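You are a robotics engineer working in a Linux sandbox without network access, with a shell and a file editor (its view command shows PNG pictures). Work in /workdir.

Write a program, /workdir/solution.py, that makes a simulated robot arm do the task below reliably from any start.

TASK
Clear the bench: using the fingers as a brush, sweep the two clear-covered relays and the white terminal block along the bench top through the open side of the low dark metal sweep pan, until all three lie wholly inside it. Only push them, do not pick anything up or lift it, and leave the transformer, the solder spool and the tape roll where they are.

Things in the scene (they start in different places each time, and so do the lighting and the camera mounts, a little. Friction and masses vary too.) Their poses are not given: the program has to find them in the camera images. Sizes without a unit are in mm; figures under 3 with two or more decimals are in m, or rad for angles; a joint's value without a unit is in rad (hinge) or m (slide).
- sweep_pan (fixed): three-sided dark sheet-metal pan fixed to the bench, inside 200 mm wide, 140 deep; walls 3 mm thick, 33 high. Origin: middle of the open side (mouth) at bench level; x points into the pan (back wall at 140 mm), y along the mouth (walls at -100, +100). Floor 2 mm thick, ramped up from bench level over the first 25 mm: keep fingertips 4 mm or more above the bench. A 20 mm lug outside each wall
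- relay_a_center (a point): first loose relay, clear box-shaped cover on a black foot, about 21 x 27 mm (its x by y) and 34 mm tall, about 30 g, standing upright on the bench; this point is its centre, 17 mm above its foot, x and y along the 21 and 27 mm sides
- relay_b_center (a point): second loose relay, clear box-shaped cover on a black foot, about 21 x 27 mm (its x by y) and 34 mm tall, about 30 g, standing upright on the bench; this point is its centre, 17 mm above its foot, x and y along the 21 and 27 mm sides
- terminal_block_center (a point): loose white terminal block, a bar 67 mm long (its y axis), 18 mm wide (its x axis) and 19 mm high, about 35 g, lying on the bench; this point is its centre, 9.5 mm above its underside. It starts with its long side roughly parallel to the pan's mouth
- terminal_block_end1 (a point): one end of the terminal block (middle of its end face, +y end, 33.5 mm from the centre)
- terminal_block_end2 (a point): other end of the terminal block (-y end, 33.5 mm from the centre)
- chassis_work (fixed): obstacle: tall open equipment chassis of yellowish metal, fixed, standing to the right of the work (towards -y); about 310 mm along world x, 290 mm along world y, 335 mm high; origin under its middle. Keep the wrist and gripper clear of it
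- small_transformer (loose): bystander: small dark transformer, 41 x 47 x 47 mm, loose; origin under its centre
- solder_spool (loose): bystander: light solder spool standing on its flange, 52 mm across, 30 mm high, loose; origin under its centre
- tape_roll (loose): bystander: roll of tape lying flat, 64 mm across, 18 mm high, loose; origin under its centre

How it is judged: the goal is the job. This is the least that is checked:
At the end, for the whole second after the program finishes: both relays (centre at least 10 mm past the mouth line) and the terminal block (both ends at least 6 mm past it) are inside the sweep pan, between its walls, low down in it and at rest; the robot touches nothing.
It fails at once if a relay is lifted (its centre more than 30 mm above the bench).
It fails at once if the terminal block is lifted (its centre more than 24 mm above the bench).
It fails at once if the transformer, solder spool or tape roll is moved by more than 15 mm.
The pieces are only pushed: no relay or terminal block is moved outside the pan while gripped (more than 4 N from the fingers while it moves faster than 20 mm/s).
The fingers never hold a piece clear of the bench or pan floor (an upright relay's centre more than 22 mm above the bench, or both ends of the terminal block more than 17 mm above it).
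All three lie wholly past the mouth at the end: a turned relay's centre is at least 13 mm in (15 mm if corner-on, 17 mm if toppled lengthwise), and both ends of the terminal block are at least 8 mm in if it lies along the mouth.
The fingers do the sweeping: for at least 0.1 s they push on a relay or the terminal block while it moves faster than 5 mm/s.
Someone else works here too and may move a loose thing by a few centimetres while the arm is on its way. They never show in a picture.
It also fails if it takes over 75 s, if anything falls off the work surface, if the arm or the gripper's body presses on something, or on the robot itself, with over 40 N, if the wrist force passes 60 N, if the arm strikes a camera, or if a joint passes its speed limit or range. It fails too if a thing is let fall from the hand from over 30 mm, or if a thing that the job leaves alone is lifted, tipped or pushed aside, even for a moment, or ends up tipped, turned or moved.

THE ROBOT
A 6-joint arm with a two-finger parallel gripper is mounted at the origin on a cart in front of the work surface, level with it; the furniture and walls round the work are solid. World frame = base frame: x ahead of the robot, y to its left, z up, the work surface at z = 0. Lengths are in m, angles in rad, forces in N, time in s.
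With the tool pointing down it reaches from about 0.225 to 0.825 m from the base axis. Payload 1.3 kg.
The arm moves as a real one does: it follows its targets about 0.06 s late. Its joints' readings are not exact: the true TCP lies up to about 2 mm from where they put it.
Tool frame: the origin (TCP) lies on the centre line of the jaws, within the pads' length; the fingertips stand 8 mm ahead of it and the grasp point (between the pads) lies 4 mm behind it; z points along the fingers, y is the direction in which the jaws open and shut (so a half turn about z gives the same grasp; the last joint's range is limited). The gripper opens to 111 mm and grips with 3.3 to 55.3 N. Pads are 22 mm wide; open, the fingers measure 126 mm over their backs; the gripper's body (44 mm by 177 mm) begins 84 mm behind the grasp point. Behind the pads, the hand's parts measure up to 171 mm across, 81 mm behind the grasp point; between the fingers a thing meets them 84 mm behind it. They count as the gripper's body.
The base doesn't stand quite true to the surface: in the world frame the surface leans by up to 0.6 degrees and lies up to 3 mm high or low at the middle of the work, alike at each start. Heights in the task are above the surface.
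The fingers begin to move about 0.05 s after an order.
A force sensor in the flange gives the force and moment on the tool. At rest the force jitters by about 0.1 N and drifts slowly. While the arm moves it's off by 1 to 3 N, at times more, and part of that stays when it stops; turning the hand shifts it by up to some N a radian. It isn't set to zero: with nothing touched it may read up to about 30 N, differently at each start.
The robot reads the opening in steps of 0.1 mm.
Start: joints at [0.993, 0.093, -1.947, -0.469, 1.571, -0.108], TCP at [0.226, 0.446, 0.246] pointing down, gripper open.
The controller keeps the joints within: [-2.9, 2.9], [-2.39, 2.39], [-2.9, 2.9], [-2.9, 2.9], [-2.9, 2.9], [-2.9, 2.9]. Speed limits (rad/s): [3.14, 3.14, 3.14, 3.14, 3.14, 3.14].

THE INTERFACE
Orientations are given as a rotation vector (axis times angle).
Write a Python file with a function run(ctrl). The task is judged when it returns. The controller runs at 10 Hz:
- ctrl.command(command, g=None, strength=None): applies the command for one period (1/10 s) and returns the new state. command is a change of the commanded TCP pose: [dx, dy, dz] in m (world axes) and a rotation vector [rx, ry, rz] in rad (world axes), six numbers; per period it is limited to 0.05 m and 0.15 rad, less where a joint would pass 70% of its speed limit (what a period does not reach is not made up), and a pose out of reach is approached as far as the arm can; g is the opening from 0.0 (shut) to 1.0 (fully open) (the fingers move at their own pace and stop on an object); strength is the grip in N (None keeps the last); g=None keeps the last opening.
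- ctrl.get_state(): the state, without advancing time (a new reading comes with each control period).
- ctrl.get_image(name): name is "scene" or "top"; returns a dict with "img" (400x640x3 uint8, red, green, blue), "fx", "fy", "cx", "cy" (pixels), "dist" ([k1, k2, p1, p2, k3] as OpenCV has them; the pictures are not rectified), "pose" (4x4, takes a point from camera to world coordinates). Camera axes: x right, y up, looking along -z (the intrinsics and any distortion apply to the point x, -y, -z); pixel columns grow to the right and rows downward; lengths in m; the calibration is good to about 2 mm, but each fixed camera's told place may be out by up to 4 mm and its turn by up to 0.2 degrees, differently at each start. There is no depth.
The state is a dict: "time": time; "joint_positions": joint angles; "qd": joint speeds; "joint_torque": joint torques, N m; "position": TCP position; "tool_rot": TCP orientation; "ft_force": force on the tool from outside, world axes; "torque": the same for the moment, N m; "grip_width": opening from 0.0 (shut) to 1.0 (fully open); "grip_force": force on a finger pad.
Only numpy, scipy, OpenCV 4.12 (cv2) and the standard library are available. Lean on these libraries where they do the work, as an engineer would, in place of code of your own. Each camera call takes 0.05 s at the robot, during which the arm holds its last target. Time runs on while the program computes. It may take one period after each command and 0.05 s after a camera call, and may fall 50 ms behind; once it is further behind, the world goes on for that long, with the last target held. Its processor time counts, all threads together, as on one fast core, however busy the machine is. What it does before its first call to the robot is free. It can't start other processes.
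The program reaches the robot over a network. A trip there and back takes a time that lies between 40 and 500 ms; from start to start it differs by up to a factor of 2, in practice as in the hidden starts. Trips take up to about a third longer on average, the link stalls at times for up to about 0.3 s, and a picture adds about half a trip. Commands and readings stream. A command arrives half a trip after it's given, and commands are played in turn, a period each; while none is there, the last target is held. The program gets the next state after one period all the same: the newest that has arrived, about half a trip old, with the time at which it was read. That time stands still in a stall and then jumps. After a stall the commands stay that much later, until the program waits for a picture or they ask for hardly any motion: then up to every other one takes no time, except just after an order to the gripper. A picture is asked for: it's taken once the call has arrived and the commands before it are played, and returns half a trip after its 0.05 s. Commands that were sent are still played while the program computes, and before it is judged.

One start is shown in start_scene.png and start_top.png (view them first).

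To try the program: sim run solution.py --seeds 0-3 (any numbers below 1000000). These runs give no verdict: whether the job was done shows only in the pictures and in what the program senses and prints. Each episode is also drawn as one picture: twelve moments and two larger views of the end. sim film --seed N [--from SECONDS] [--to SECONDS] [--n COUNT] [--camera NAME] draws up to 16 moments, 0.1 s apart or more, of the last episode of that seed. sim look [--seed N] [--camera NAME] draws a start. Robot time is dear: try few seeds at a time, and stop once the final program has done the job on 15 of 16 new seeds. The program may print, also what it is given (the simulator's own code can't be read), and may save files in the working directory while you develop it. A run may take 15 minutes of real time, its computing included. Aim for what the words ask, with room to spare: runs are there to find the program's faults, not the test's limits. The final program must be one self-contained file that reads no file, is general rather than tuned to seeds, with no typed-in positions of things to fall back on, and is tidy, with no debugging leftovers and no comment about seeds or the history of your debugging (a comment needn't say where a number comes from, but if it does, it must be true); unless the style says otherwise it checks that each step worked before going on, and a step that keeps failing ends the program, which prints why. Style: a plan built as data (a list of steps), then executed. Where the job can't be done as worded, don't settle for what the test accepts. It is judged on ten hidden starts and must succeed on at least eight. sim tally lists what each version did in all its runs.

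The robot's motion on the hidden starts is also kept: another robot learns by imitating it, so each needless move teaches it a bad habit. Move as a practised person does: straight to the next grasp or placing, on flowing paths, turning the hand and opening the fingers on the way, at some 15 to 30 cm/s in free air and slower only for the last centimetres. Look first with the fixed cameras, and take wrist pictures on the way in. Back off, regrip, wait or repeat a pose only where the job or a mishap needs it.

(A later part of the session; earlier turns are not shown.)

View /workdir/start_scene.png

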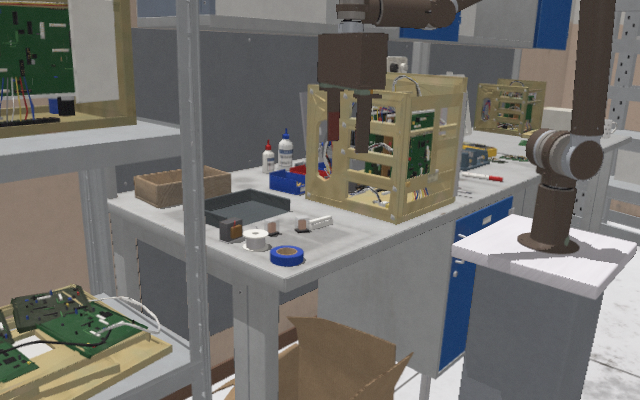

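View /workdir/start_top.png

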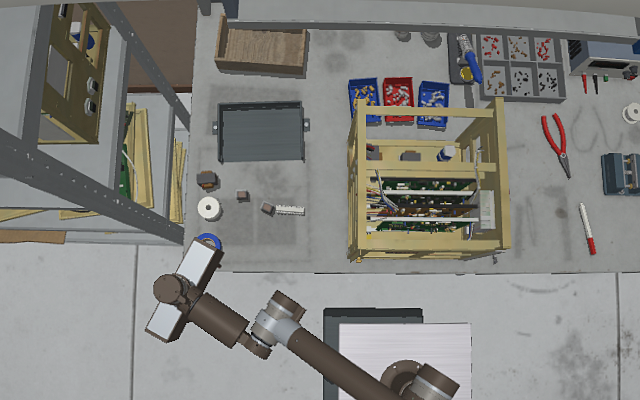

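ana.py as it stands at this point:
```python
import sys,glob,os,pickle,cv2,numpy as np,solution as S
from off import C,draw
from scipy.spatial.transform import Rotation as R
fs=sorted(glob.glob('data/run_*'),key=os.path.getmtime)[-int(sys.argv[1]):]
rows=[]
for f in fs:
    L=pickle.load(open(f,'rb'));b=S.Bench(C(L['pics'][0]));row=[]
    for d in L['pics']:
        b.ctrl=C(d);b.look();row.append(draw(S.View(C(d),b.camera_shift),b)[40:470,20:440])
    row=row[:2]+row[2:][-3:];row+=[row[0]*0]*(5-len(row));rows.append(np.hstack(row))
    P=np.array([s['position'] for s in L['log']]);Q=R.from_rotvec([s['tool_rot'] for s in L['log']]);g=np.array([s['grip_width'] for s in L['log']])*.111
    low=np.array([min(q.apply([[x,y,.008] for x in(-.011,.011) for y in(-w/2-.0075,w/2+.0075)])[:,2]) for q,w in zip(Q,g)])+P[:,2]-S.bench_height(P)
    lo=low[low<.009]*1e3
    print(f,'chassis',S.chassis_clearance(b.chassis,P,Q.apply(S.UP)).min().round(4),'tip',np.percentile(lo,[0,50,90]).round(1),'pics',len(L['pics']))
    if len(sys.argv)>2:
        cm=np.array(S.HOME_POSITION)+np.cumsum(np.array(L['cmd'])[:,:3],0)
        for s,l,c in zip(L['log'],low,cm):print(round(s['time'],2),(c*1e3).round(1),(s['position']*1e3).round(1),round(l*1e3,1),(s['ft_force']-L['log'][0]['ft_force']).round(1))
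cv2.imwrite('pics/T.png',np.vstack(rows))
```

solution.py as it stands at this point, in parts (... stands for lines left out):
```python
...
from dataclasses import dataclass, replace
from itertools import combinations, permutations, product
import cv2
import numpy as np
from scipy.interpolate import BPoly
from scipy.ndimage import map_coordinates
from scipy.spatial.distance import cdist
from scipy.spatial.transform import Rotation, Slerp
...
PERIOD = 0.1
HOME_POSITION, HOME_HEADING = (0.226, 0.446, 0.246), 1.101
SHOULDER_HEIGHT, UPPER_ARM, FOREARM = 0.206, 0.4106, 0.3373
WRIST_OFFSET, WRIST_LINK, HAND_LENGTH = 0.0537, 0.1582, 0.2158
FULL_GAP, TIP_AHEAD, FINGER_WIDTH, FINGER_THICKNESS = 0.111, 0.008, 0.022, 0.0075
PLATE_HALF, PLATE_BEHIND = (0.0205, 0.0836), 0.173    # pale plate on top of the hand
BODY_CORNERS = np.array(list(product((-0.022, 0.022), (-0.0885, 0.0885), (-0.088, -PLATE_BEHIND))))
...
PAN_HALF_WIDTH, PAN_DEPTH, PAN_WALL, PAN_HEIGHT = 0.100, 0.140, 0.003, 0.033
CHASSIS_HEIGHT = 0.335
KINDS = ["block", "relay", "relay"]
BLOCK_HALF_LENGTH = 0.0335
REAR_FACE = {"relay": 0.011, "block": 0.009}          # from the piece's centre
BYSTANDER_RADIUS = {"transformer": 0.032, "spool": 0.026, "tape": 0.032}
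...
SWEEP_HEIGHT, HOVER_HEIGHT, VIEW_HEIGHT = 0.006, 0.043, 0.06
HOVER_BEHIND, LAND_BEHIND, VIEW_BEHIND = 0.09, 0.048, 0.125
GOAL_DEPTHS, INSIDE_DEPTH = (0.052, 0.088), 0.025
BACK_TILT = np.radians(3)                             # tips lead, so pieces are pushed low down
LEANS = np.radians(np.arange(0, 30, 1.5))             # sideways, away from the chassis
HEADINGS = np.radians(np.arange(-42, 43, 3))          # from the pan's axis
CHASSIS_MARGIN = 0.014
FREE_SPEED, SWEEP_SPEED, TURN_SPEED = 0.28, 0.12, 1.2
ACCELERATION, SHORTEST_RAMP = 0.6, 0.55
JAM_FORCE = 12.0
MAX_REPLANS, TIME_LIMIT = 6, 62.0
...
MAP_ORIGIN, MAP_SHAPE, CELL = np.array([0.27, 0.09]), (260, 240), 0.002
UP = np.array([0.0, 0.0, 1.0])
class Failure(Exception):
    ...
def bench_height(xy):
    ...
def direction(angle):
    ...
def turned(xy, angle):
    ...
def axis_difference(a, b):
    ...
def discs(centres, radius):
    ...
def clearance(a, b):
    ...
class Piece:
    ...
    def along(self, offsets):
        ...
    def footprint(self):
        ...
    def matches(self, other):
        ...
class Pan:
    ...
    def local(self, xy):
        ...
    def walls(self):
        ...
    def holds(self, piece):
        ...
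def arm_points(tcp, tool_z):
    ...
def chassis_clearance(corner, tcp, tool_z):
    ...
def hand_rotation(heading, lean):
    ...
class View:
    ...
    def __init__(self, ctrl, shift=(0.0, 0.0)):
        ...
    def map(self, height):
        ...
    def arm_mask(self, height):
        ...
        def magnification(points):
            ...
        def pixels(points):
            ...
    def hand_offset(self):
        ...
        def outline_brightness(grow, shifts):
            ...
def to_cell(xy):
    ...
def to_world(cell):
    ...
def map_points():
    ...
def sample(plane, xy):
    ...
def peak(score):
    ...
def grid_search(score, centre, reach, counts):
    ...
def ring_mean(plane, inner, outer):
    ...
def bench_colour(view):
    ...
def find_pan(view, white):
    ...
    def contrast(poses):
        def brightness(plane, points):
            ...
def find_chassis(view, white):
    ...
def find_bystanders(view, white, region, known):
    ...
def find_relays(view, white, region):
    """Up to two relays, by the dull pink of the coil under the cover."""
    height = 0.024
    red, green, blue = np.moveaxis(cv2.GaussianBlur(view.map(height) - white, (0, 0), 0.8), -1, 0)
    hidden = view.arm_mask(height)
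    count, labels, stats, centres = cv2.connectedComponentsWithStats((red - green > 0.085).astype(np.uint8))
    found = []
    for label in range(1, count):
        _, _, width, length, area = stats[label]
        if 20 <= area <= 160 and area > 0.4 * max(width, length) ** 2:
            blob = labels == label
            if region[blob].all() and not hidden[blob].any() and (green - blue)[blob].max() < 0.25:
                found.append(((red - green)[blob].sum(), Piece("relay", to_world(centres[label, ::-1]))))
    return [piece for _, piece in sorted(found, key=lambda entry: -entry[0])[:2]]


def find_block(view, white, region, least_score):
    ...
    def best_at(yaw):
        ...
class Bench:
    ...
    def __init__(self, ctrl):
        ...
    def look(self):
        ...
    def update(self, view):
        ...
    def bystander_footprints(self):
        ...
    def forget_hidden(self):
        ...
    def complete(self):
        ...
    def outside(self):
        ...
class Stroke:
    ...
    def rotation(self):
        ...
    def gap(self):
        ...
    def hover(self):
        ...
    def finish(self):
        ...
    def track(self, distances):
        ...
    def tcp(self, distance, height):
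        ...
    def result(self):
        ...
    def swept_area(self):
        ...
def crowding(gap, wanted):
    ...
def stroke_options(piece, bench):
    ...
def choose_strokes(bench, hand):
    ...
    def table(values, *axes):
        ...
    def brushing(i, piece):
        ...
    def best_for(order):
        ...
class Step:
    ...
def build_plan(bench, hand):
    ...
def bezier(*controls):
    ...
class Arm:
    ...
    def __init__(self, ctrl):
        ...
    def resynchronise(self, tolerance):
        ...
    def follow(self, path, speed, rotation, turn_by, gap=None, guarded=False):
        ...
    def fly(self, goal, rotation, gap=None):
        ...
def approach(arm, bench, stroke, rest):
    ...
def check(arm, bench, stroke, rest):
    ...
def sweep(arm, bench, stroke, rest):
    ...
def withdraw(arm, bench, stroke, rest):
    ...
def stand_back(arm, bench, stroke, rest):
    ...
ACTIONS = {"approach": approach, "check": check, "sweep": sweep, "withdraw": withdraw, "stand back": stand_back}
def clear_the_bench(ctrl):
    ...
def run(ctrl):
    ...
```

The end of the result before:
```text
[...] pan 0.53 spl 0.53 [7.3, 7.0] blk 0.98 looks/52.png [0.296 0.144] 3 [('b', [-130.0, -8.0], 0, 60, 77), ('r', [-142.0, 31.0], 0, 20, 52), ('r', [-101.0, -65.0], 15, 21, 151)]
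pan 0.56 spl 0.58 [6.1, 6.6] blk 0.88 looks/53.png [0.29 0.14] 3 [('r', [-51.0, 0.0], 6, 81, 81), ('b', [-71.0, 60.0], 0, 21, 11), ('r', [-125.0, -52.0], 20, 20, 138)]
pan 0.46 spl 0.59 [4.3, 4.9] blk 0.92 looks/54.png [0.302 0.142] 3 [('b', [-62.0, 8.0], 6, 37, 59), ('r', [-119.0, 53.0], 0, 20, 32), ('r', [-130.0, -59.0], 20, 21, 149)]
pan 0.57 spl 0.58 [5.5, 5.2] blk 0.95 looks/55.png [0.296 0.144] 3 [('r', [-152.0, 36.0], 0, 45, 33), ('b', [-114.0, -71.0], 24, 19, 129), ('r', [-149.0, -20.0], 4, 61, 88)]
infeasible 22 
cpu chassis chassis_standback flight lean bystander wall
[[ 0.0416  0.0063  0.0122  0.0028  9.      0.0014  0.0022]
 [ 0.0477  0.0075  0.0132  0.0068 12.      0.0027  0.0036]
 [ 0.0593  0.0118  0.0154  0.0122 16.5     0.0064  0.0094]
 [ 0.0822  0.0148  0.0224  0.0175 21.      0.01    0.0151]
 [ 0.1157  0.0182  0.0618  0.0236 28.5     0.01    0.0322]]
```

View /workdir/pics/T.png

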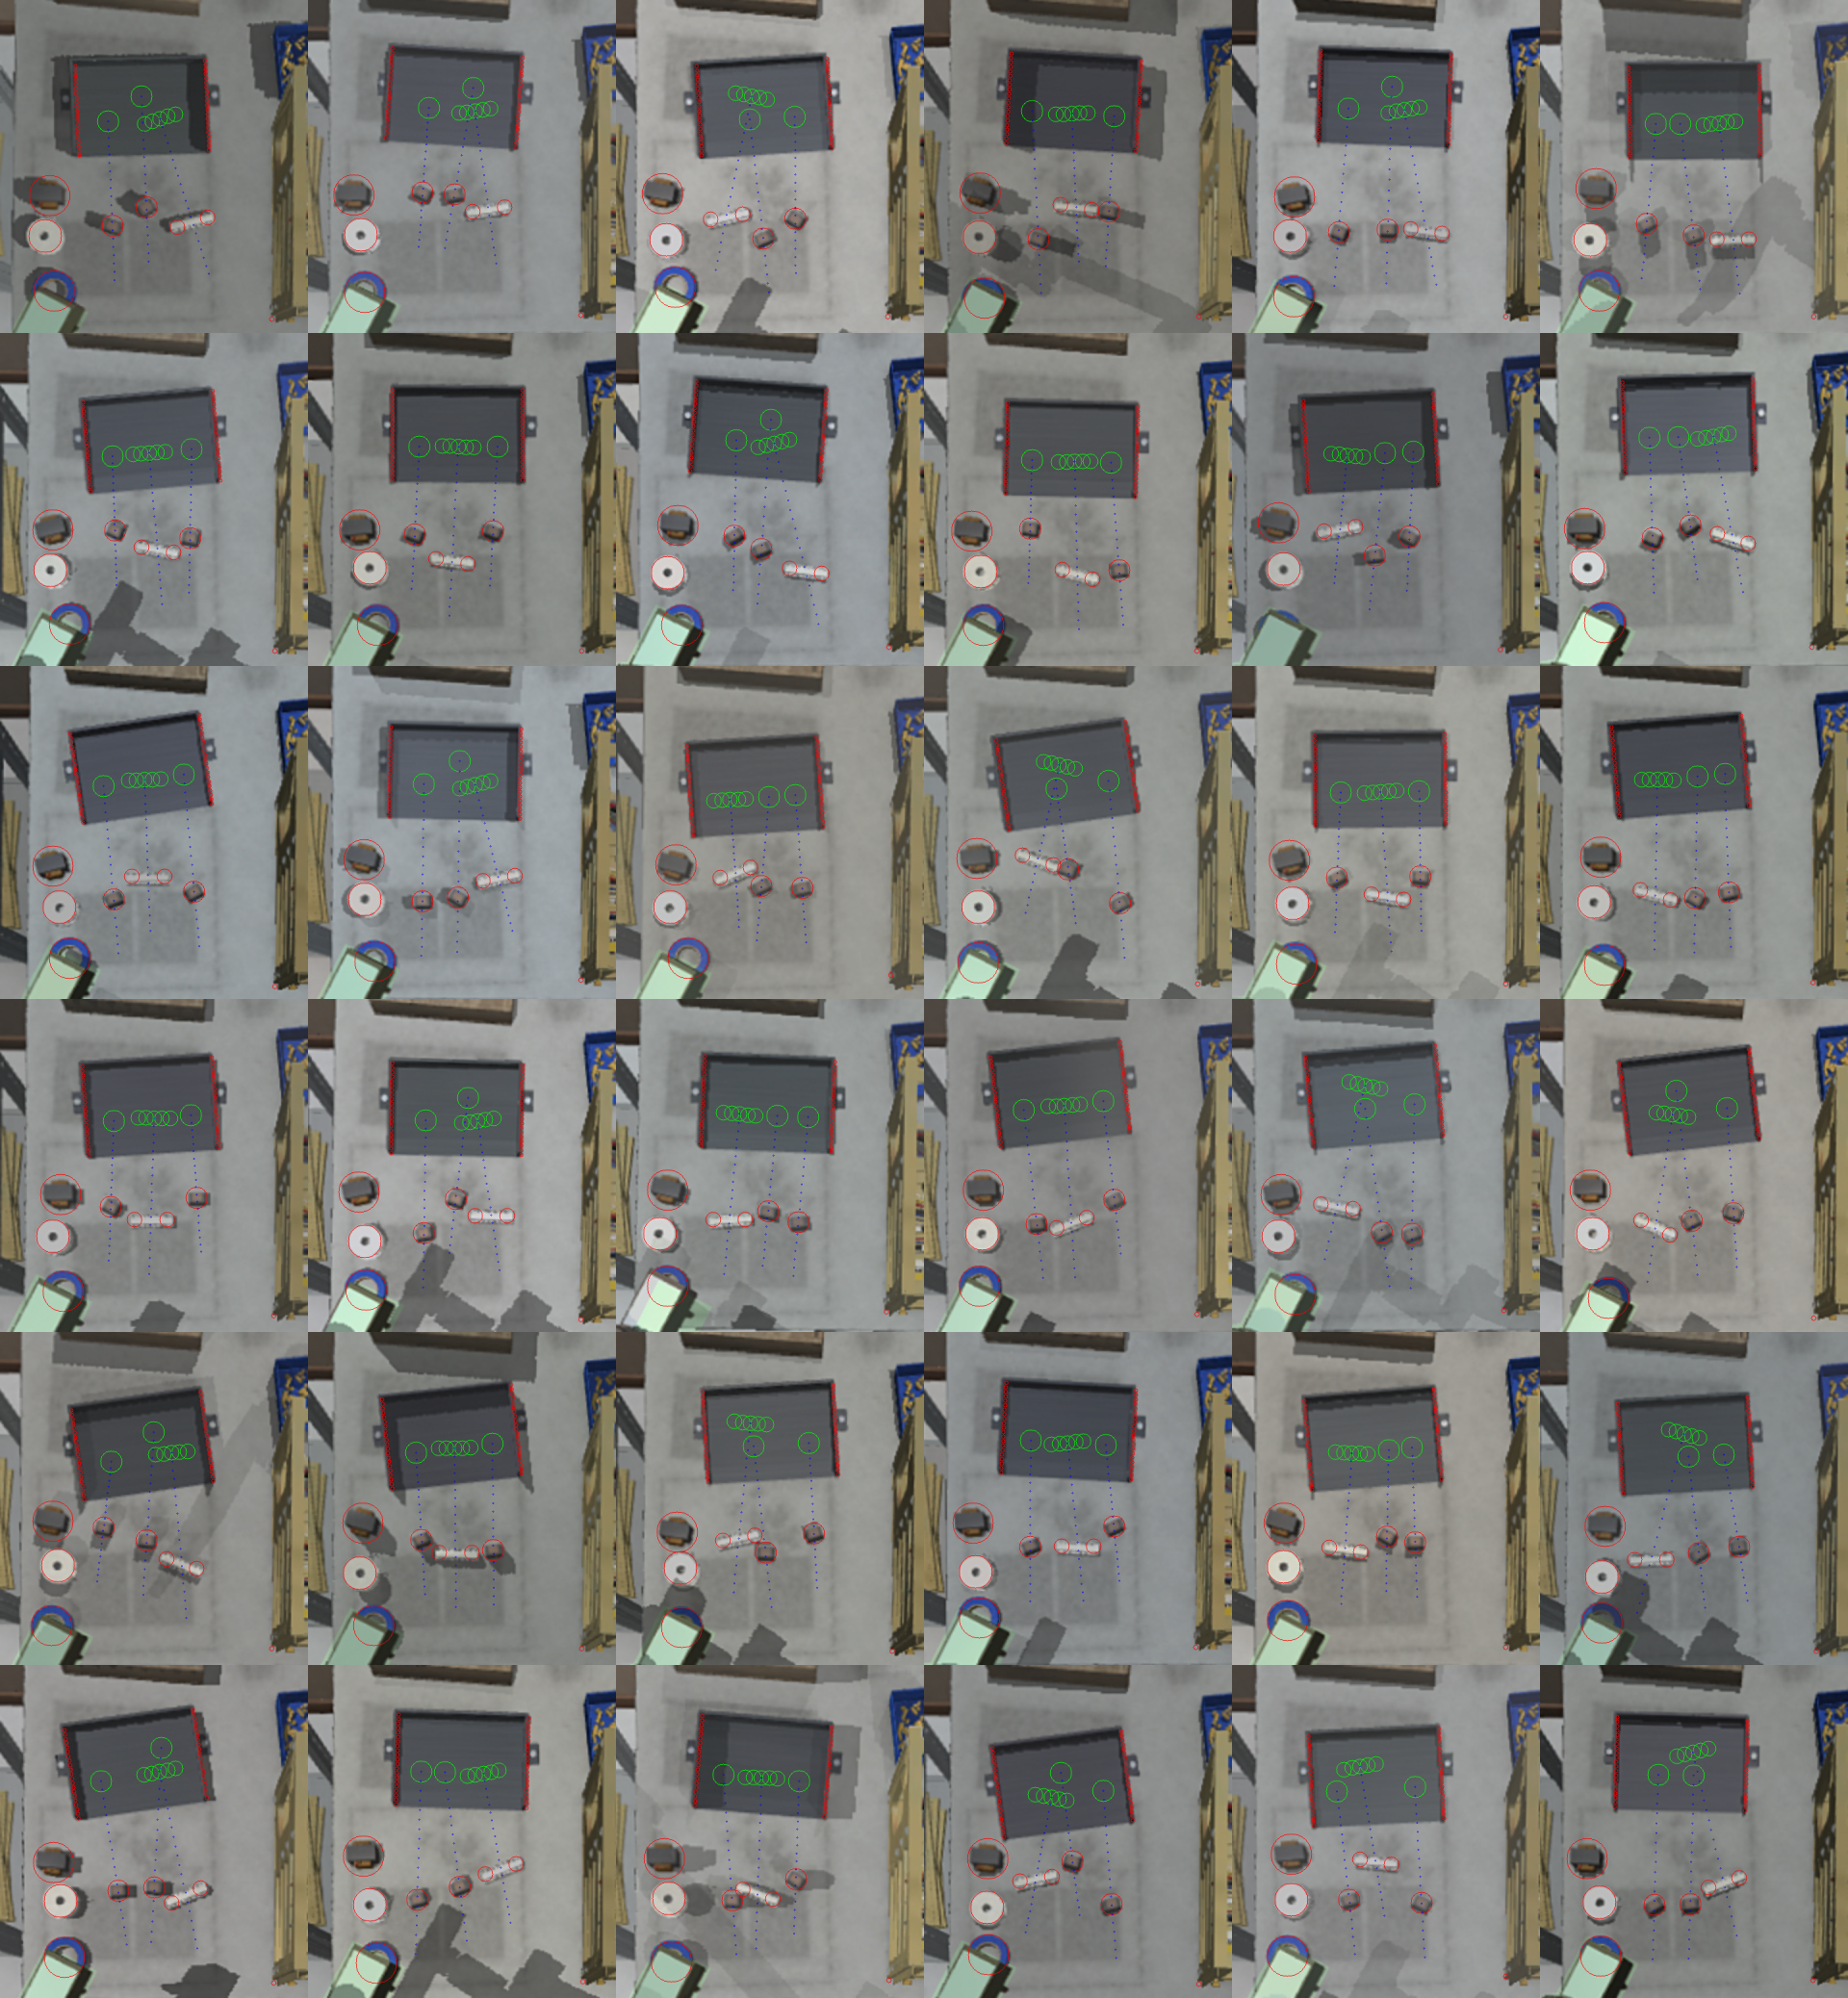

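```bash
cd /workdir; sed -i 's/(red - green > 0.085)/(red - green > 0.065)/; s/if 20 <= area <= 160/if 16 <= area <= 180/' solution.py; python3 lk.py | cut -c1-50 | tr '\n' ';'; python3 - <<'E'
import solution as S,numpy as np
np.set_printoptions(precision=3,suppress=True,linewidth=150)
st=S.Stroke(S.Piece('block',np.array([.455,.262])),.26,.16)
for lean in(18,22,26):
    z=S.hand_rotation(.26,np.radians(lean)).apply(S.UP);t=np.c_[st.track(np.linspace(-.09,.14,8)),np.full(8,.01)]-.008*z
    e,f,_,_,a=S.arm_points(t,z);print(lean,f[:,2])
    for c,r in[(f-.025*a,.034)]+[(f+s*(e-f),.023) for s in(.15,.3,.45)]:print(np.linalg.norm(np.maximum((c-[.294,.143,.335])*(-1,1,1),0),axis=-1)-r)
E
cat solution.py wrap.txt > dev.py; for s in 20 33 41 53; do sim run dev.py --seeds $s; done; python3 ana.py 4
```

View /workdir/pics/T.png

```text
pan 0.36 spl 0.58 [7.2, 7.5] blk 0.96 looks/20.png;pan 0.42 spl 0.59 [6.0, 6.0] blk 0.95 looks/21.png;pan 0.57 spl 0.59 [5.5, 5.6] blk 0.69 looks/22.png;pan 0.55 spl 0.58 [6.1, 6.4] blk 0.94 looks/23.png;pan 0.64 spl 0.59 [6.9, 6.3] blk 0.64 looks/24.png;pan 0.51 spl 0.58 [4.7, 5.1] blk 0.95 looks/25.png;pan 0.5 spl 0.58 [6.8, 7.2] blk 0.96 looks/26.png ;pan 0.57 spl 0.58 [6.4, 6.1] blk 0.95 looks/27.png;pan 0.62 spl 0.58 [7.0, 7.3] blk 0.97 looks/28.png;pan 0.56 spl 0.58 [7.2, 7.9] blk 0.97 looks/29.png;pan 0.49 spl 0.58 [6.7, 6.9] blk 0.92 looks/30.png;pan 0.55 spl 0.58 [5.4, 5.8] blk 0.95 looks/31.png;pan 0.54 spl 0.59 [7.4, 7.3] blk 0.76 looks/32.png;pan 0.42 spl 0.58 [7.5, 7.0] blk 0.88 looks/33.png;pan 0.43 spl 0.58 [4.6, 4.6] blk 0.83 looks/34.png;pan 0.41 spl 0.59 [4.7, 5.0] blk 0.82 looks/35.png;pan 0.52 spl 0.59 [6.2, 6.5] blk 0.93 looks/36.png;pan 0.6 spl 0.59 [7.5, 7.2] blk 0.88 looks/37.png ;pan 0.49 spl 0.59 [6.2, 6.4] blk 0.89 looks/38.png;pan 0.6 spl 0.59 [8.2, 8.0] blk 0.95 looks/39.png ;pan 0.51 spl 0.55 [5.3, 5.3] blk 0.88 looks/40.png;pan 0.47 spl 0.58 [5.9, 3.8] blk 0.93 looks/41.png;pan 0.48 spl 0.59 [4.8, 5.0] blk 0.81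 looks/42.png;pan 0.62 spl 0.59 [6.0, 6.0] blk 0.91 looks/43.png;pan 0.55 spl 0.58 [7.5, 7.5] blk 0.97 looks/44.png;pan 0.53 spl 0.58 [7.8, 8.5] blk 0.94 looks/45.png;pan 0.52 spl 0.44 [6.0, 5.8] blk 0.83 looks/46.png;pan 0.61 spl 0.59 [7.4, 6.7] blk 0.94 looks/47.png;pan 0.57 spl 0.58 [7.7, 7.7] blk 0.89 looks/48.png;pan 0.52 spl 0.58 [4.7, 4.7] blk 0.88 looks/49.png;pan 0.49 spl 0.58 [6.1, 6.0] blk 0.92 looks/50.png;pan 0.62 spl 0.59 [6.7, 6.4] blk 0.75 looks/51.png;pan 0.53 spl 0.53 [8.0, 7.7] blk 0.98 looks/52.png;pan 0.56 spl 0.58 [6.9, 7.6] blk 0.88 looks/53.png;pan 0.46 spl 0.59 [5.1, 5.5] blk 0.92 looks/54.png;pan 0.57 spl 0.58 [6.6, 6.1] blk 0.95 looks/55.png;18 [0.232 0.231 0.23  0.229 0.228 0.228 0.227 0.226]
[ 0.005 -0.015 -0.008  0.002  0.012  0.021  0.031  0.041]
[0.043 0.023 0.015 0.023 0.032 0.041 0.05  0.059]
[0.052 0.031 0.015 0.012 0.02  0.028 0.036 0.044]
[0.072 0.053 0.035 0.022 0.019 0.021 0.025 0.03 ]
22 [0.233 0.232 0.23  0.229 0.228 0.227 0.226 0.225]
[ 0.007 -0.005  0.004  0.014  0.024  0.034  0.043  0.053]
[0.046 0.03  0.026 0.034 0.043 0.052 0.061 0.07 ]
[0.054 0.035 0.023 0.022 0.03  0.039 0.047 0.054]
[0.074 0.055 0.039 0.027 0.025 0.029 0.034 0.039]
26 [0.234 0.232 0.23  0.229 0.227 0.226 0.225 0.224]
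[0.012 0.006 0.016 0.026 0.036 0.046 0.055 0.065]
[0.051 0.038 0.037 0.045 0.054 0.063 0.072 0.081]
[0.057 0.041 0.031 0.033 0.041 0.049 0.057 0.065]
[0.075 0.058 0.043 0.033 0.033 0.037 0.043 0.049]
seed 20: ran (17.87 s, 0.53 s of it while the program computed)
  peaks (forces smoothed over 0.04 s; joint_speed as a share of its limit): {'wrist_N': 4.98, 'joint_speed': 0.25}; upsets: ['relay_a was moved 26 mm at 1.2 s']
  printed:
    0.3 [('relay', [0.436, 0.382], [2.0, 0.0], [52.0, 46.0]), ('relay', [0.465, 0.331], [-1.0, 4.0], [88.0, -15.0]), ('block', [0.444, 0.261], [17.0, 29.0], [52.0, -32.0])]
    Planning again: the relay is not where it was.
    2.5 [('relay', [0.436, 0.382], [8.0, 0.0], [52.0, 63.0]), ('relay', [0.444, 0.347], [8.0, 3.0], [52.0, 27.0]), ('block', [0.444, 0.261], [17.0, 29.0], [52.0, -32.0])]
    Done; seen past the pan's mouth: relay 53 mm, relay 50 mm, block 45 mm.
    [('relay', [53.0, 17.0]), ('relay', [50.0, 61.0]), ('block', [45.0, -36.0])]
    file 246516
seed 20 drawn, picture: /workdir/pics/film_15_20.png
1 run
seed 33: ran (18.58 s, 0.51 s of it while the program computed)
  peaks (forces smoothed over 0.04 s; joint_speed as a share of its limit): {'wrist_N': 3.64, 'joint_speed': 0.29}; upsets: ['relay_a was moved 18 mm at 1.4 s']
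  printed:
    0.3 [('relay', [0.421, 0.388], [-1.0, 0.0], [52.0, 48.0]), ('relay', [0.429, 0.332], [-1.0, 4.0], [88.0, -8.0]), ('block', [0.459, 0.268], [17.0, 27.0], [52.0, -25.0])]
    Planning again: the relay is not where it was.
    2.5 [('relay', [0.44, 0.391], [-1.0, 0.0], [52.0, 51.0]), ('relay', [0.429, 0.332], [-1.0, 4.0], [88.0, -8.0]), ('block', [0.459, 0.268], [17.0, 27.0], [52.0, -25.0])]
    Done; seen past the pan's mouth: relay 53 mm, relay 86 mm, block 53 mm.
    [('relay', [53.0, 44.0]), ('relay', [86.0, -9.0]), ('block', [53.0, -30.0])]
    file 241093
seed 33 drawn, picture: /workdir/pics/film_16_33.png
1 run
seed 41: ran (18.17 s, 0.48 s of it while the program computed)
  peaks (forces smoothed over 0.04 s; joint_speed as a share of its limit): {'wrist_N': 2.29, 'joint_speed': 0.25}; upsets: ['relay_a was moved 15 mm at 0.9 s']
  printed:
    0.3 [('relay', [0.437, 0.392], [7.0, 0.0], [52.0, 60.0]), ('block', [0.439, 0.336], [4.0, 4.0], [52.0, -5.0]), ('relay', [0.476, 0.271], [7.0, 24.0], [52.0, -65.0])]
    Planning again: the relay is not where it was.
    2.3 [('relay', [0.448, 0.382], [-14.0, 0.0], [52.0, -16.0]), ('block', [0.439, 0.336], [19.0, 10.0], [52.0, 44.0]), ('relay', [0.476, 0.27], [7.0, 24.0], [52.0, -65.0])]
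    Planning again: the block is not where it was.
    7.2 [('block', [0.447, 0.331], [19.0, 12.0], [52.0, 36.0]), ('relay', [0.476, 0.271], [7.0, 24.0], [52.0, -65.0])]
    Done; seen past the pan's mouth: relay 49 mm, relay 51 mm, block 48 mm.
    [('relay', [49.0, -25.0]), ('relay', [51.0, -75.0]), ('block', [48.0, 37.0])]
    file 220669
seed 41 drawn, picture: /workdir/pics/film_17_41.png
1 run
seed 53: ran (17.4 s, 0.49 s of it while the program computed)
  peaks (forces smoothed over 0.04 s; joint_speed as a share of its limit): {'wrist_N': 1.38, 'joint_speed': 0.24}
  printed:
    0.3 [('relay', [0.487, 0.34], [8.0, 7.0], [88.0, 1.0]), ('block', [0.459, 0.397], [-10.0, 0.0], [52.0, 21.0]), ('relay', [0.421, 0.278], [5.0, 20.0], [52.0, -60.0])]
    Done; seen past the pan's mouth: relay 87 mm, relay 51 mm, block 55 mm.
    [('relay', [87.0, 0.0]), ('relay', [51.0, -67.0]), ('block', [55.0, 12.0])]
    file 220064
seed 53 drawn, picture: /workdir/pics/film_18_53.png
1 run
data/run_246516.pkl chassis 0.0143 tip [5.2 6.7 8.3] pics 5
data/run_241093.pkl chassis 0.0135 tip [5.5 6.3 7. ] pics 5
data/run_220669.pkl chassis 0.016 tip [5.1 6.3 7. ] pics 5
data/run_220064.pkl chassis 0.015 tip [4.7 6.3 6.8] pics 5
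```

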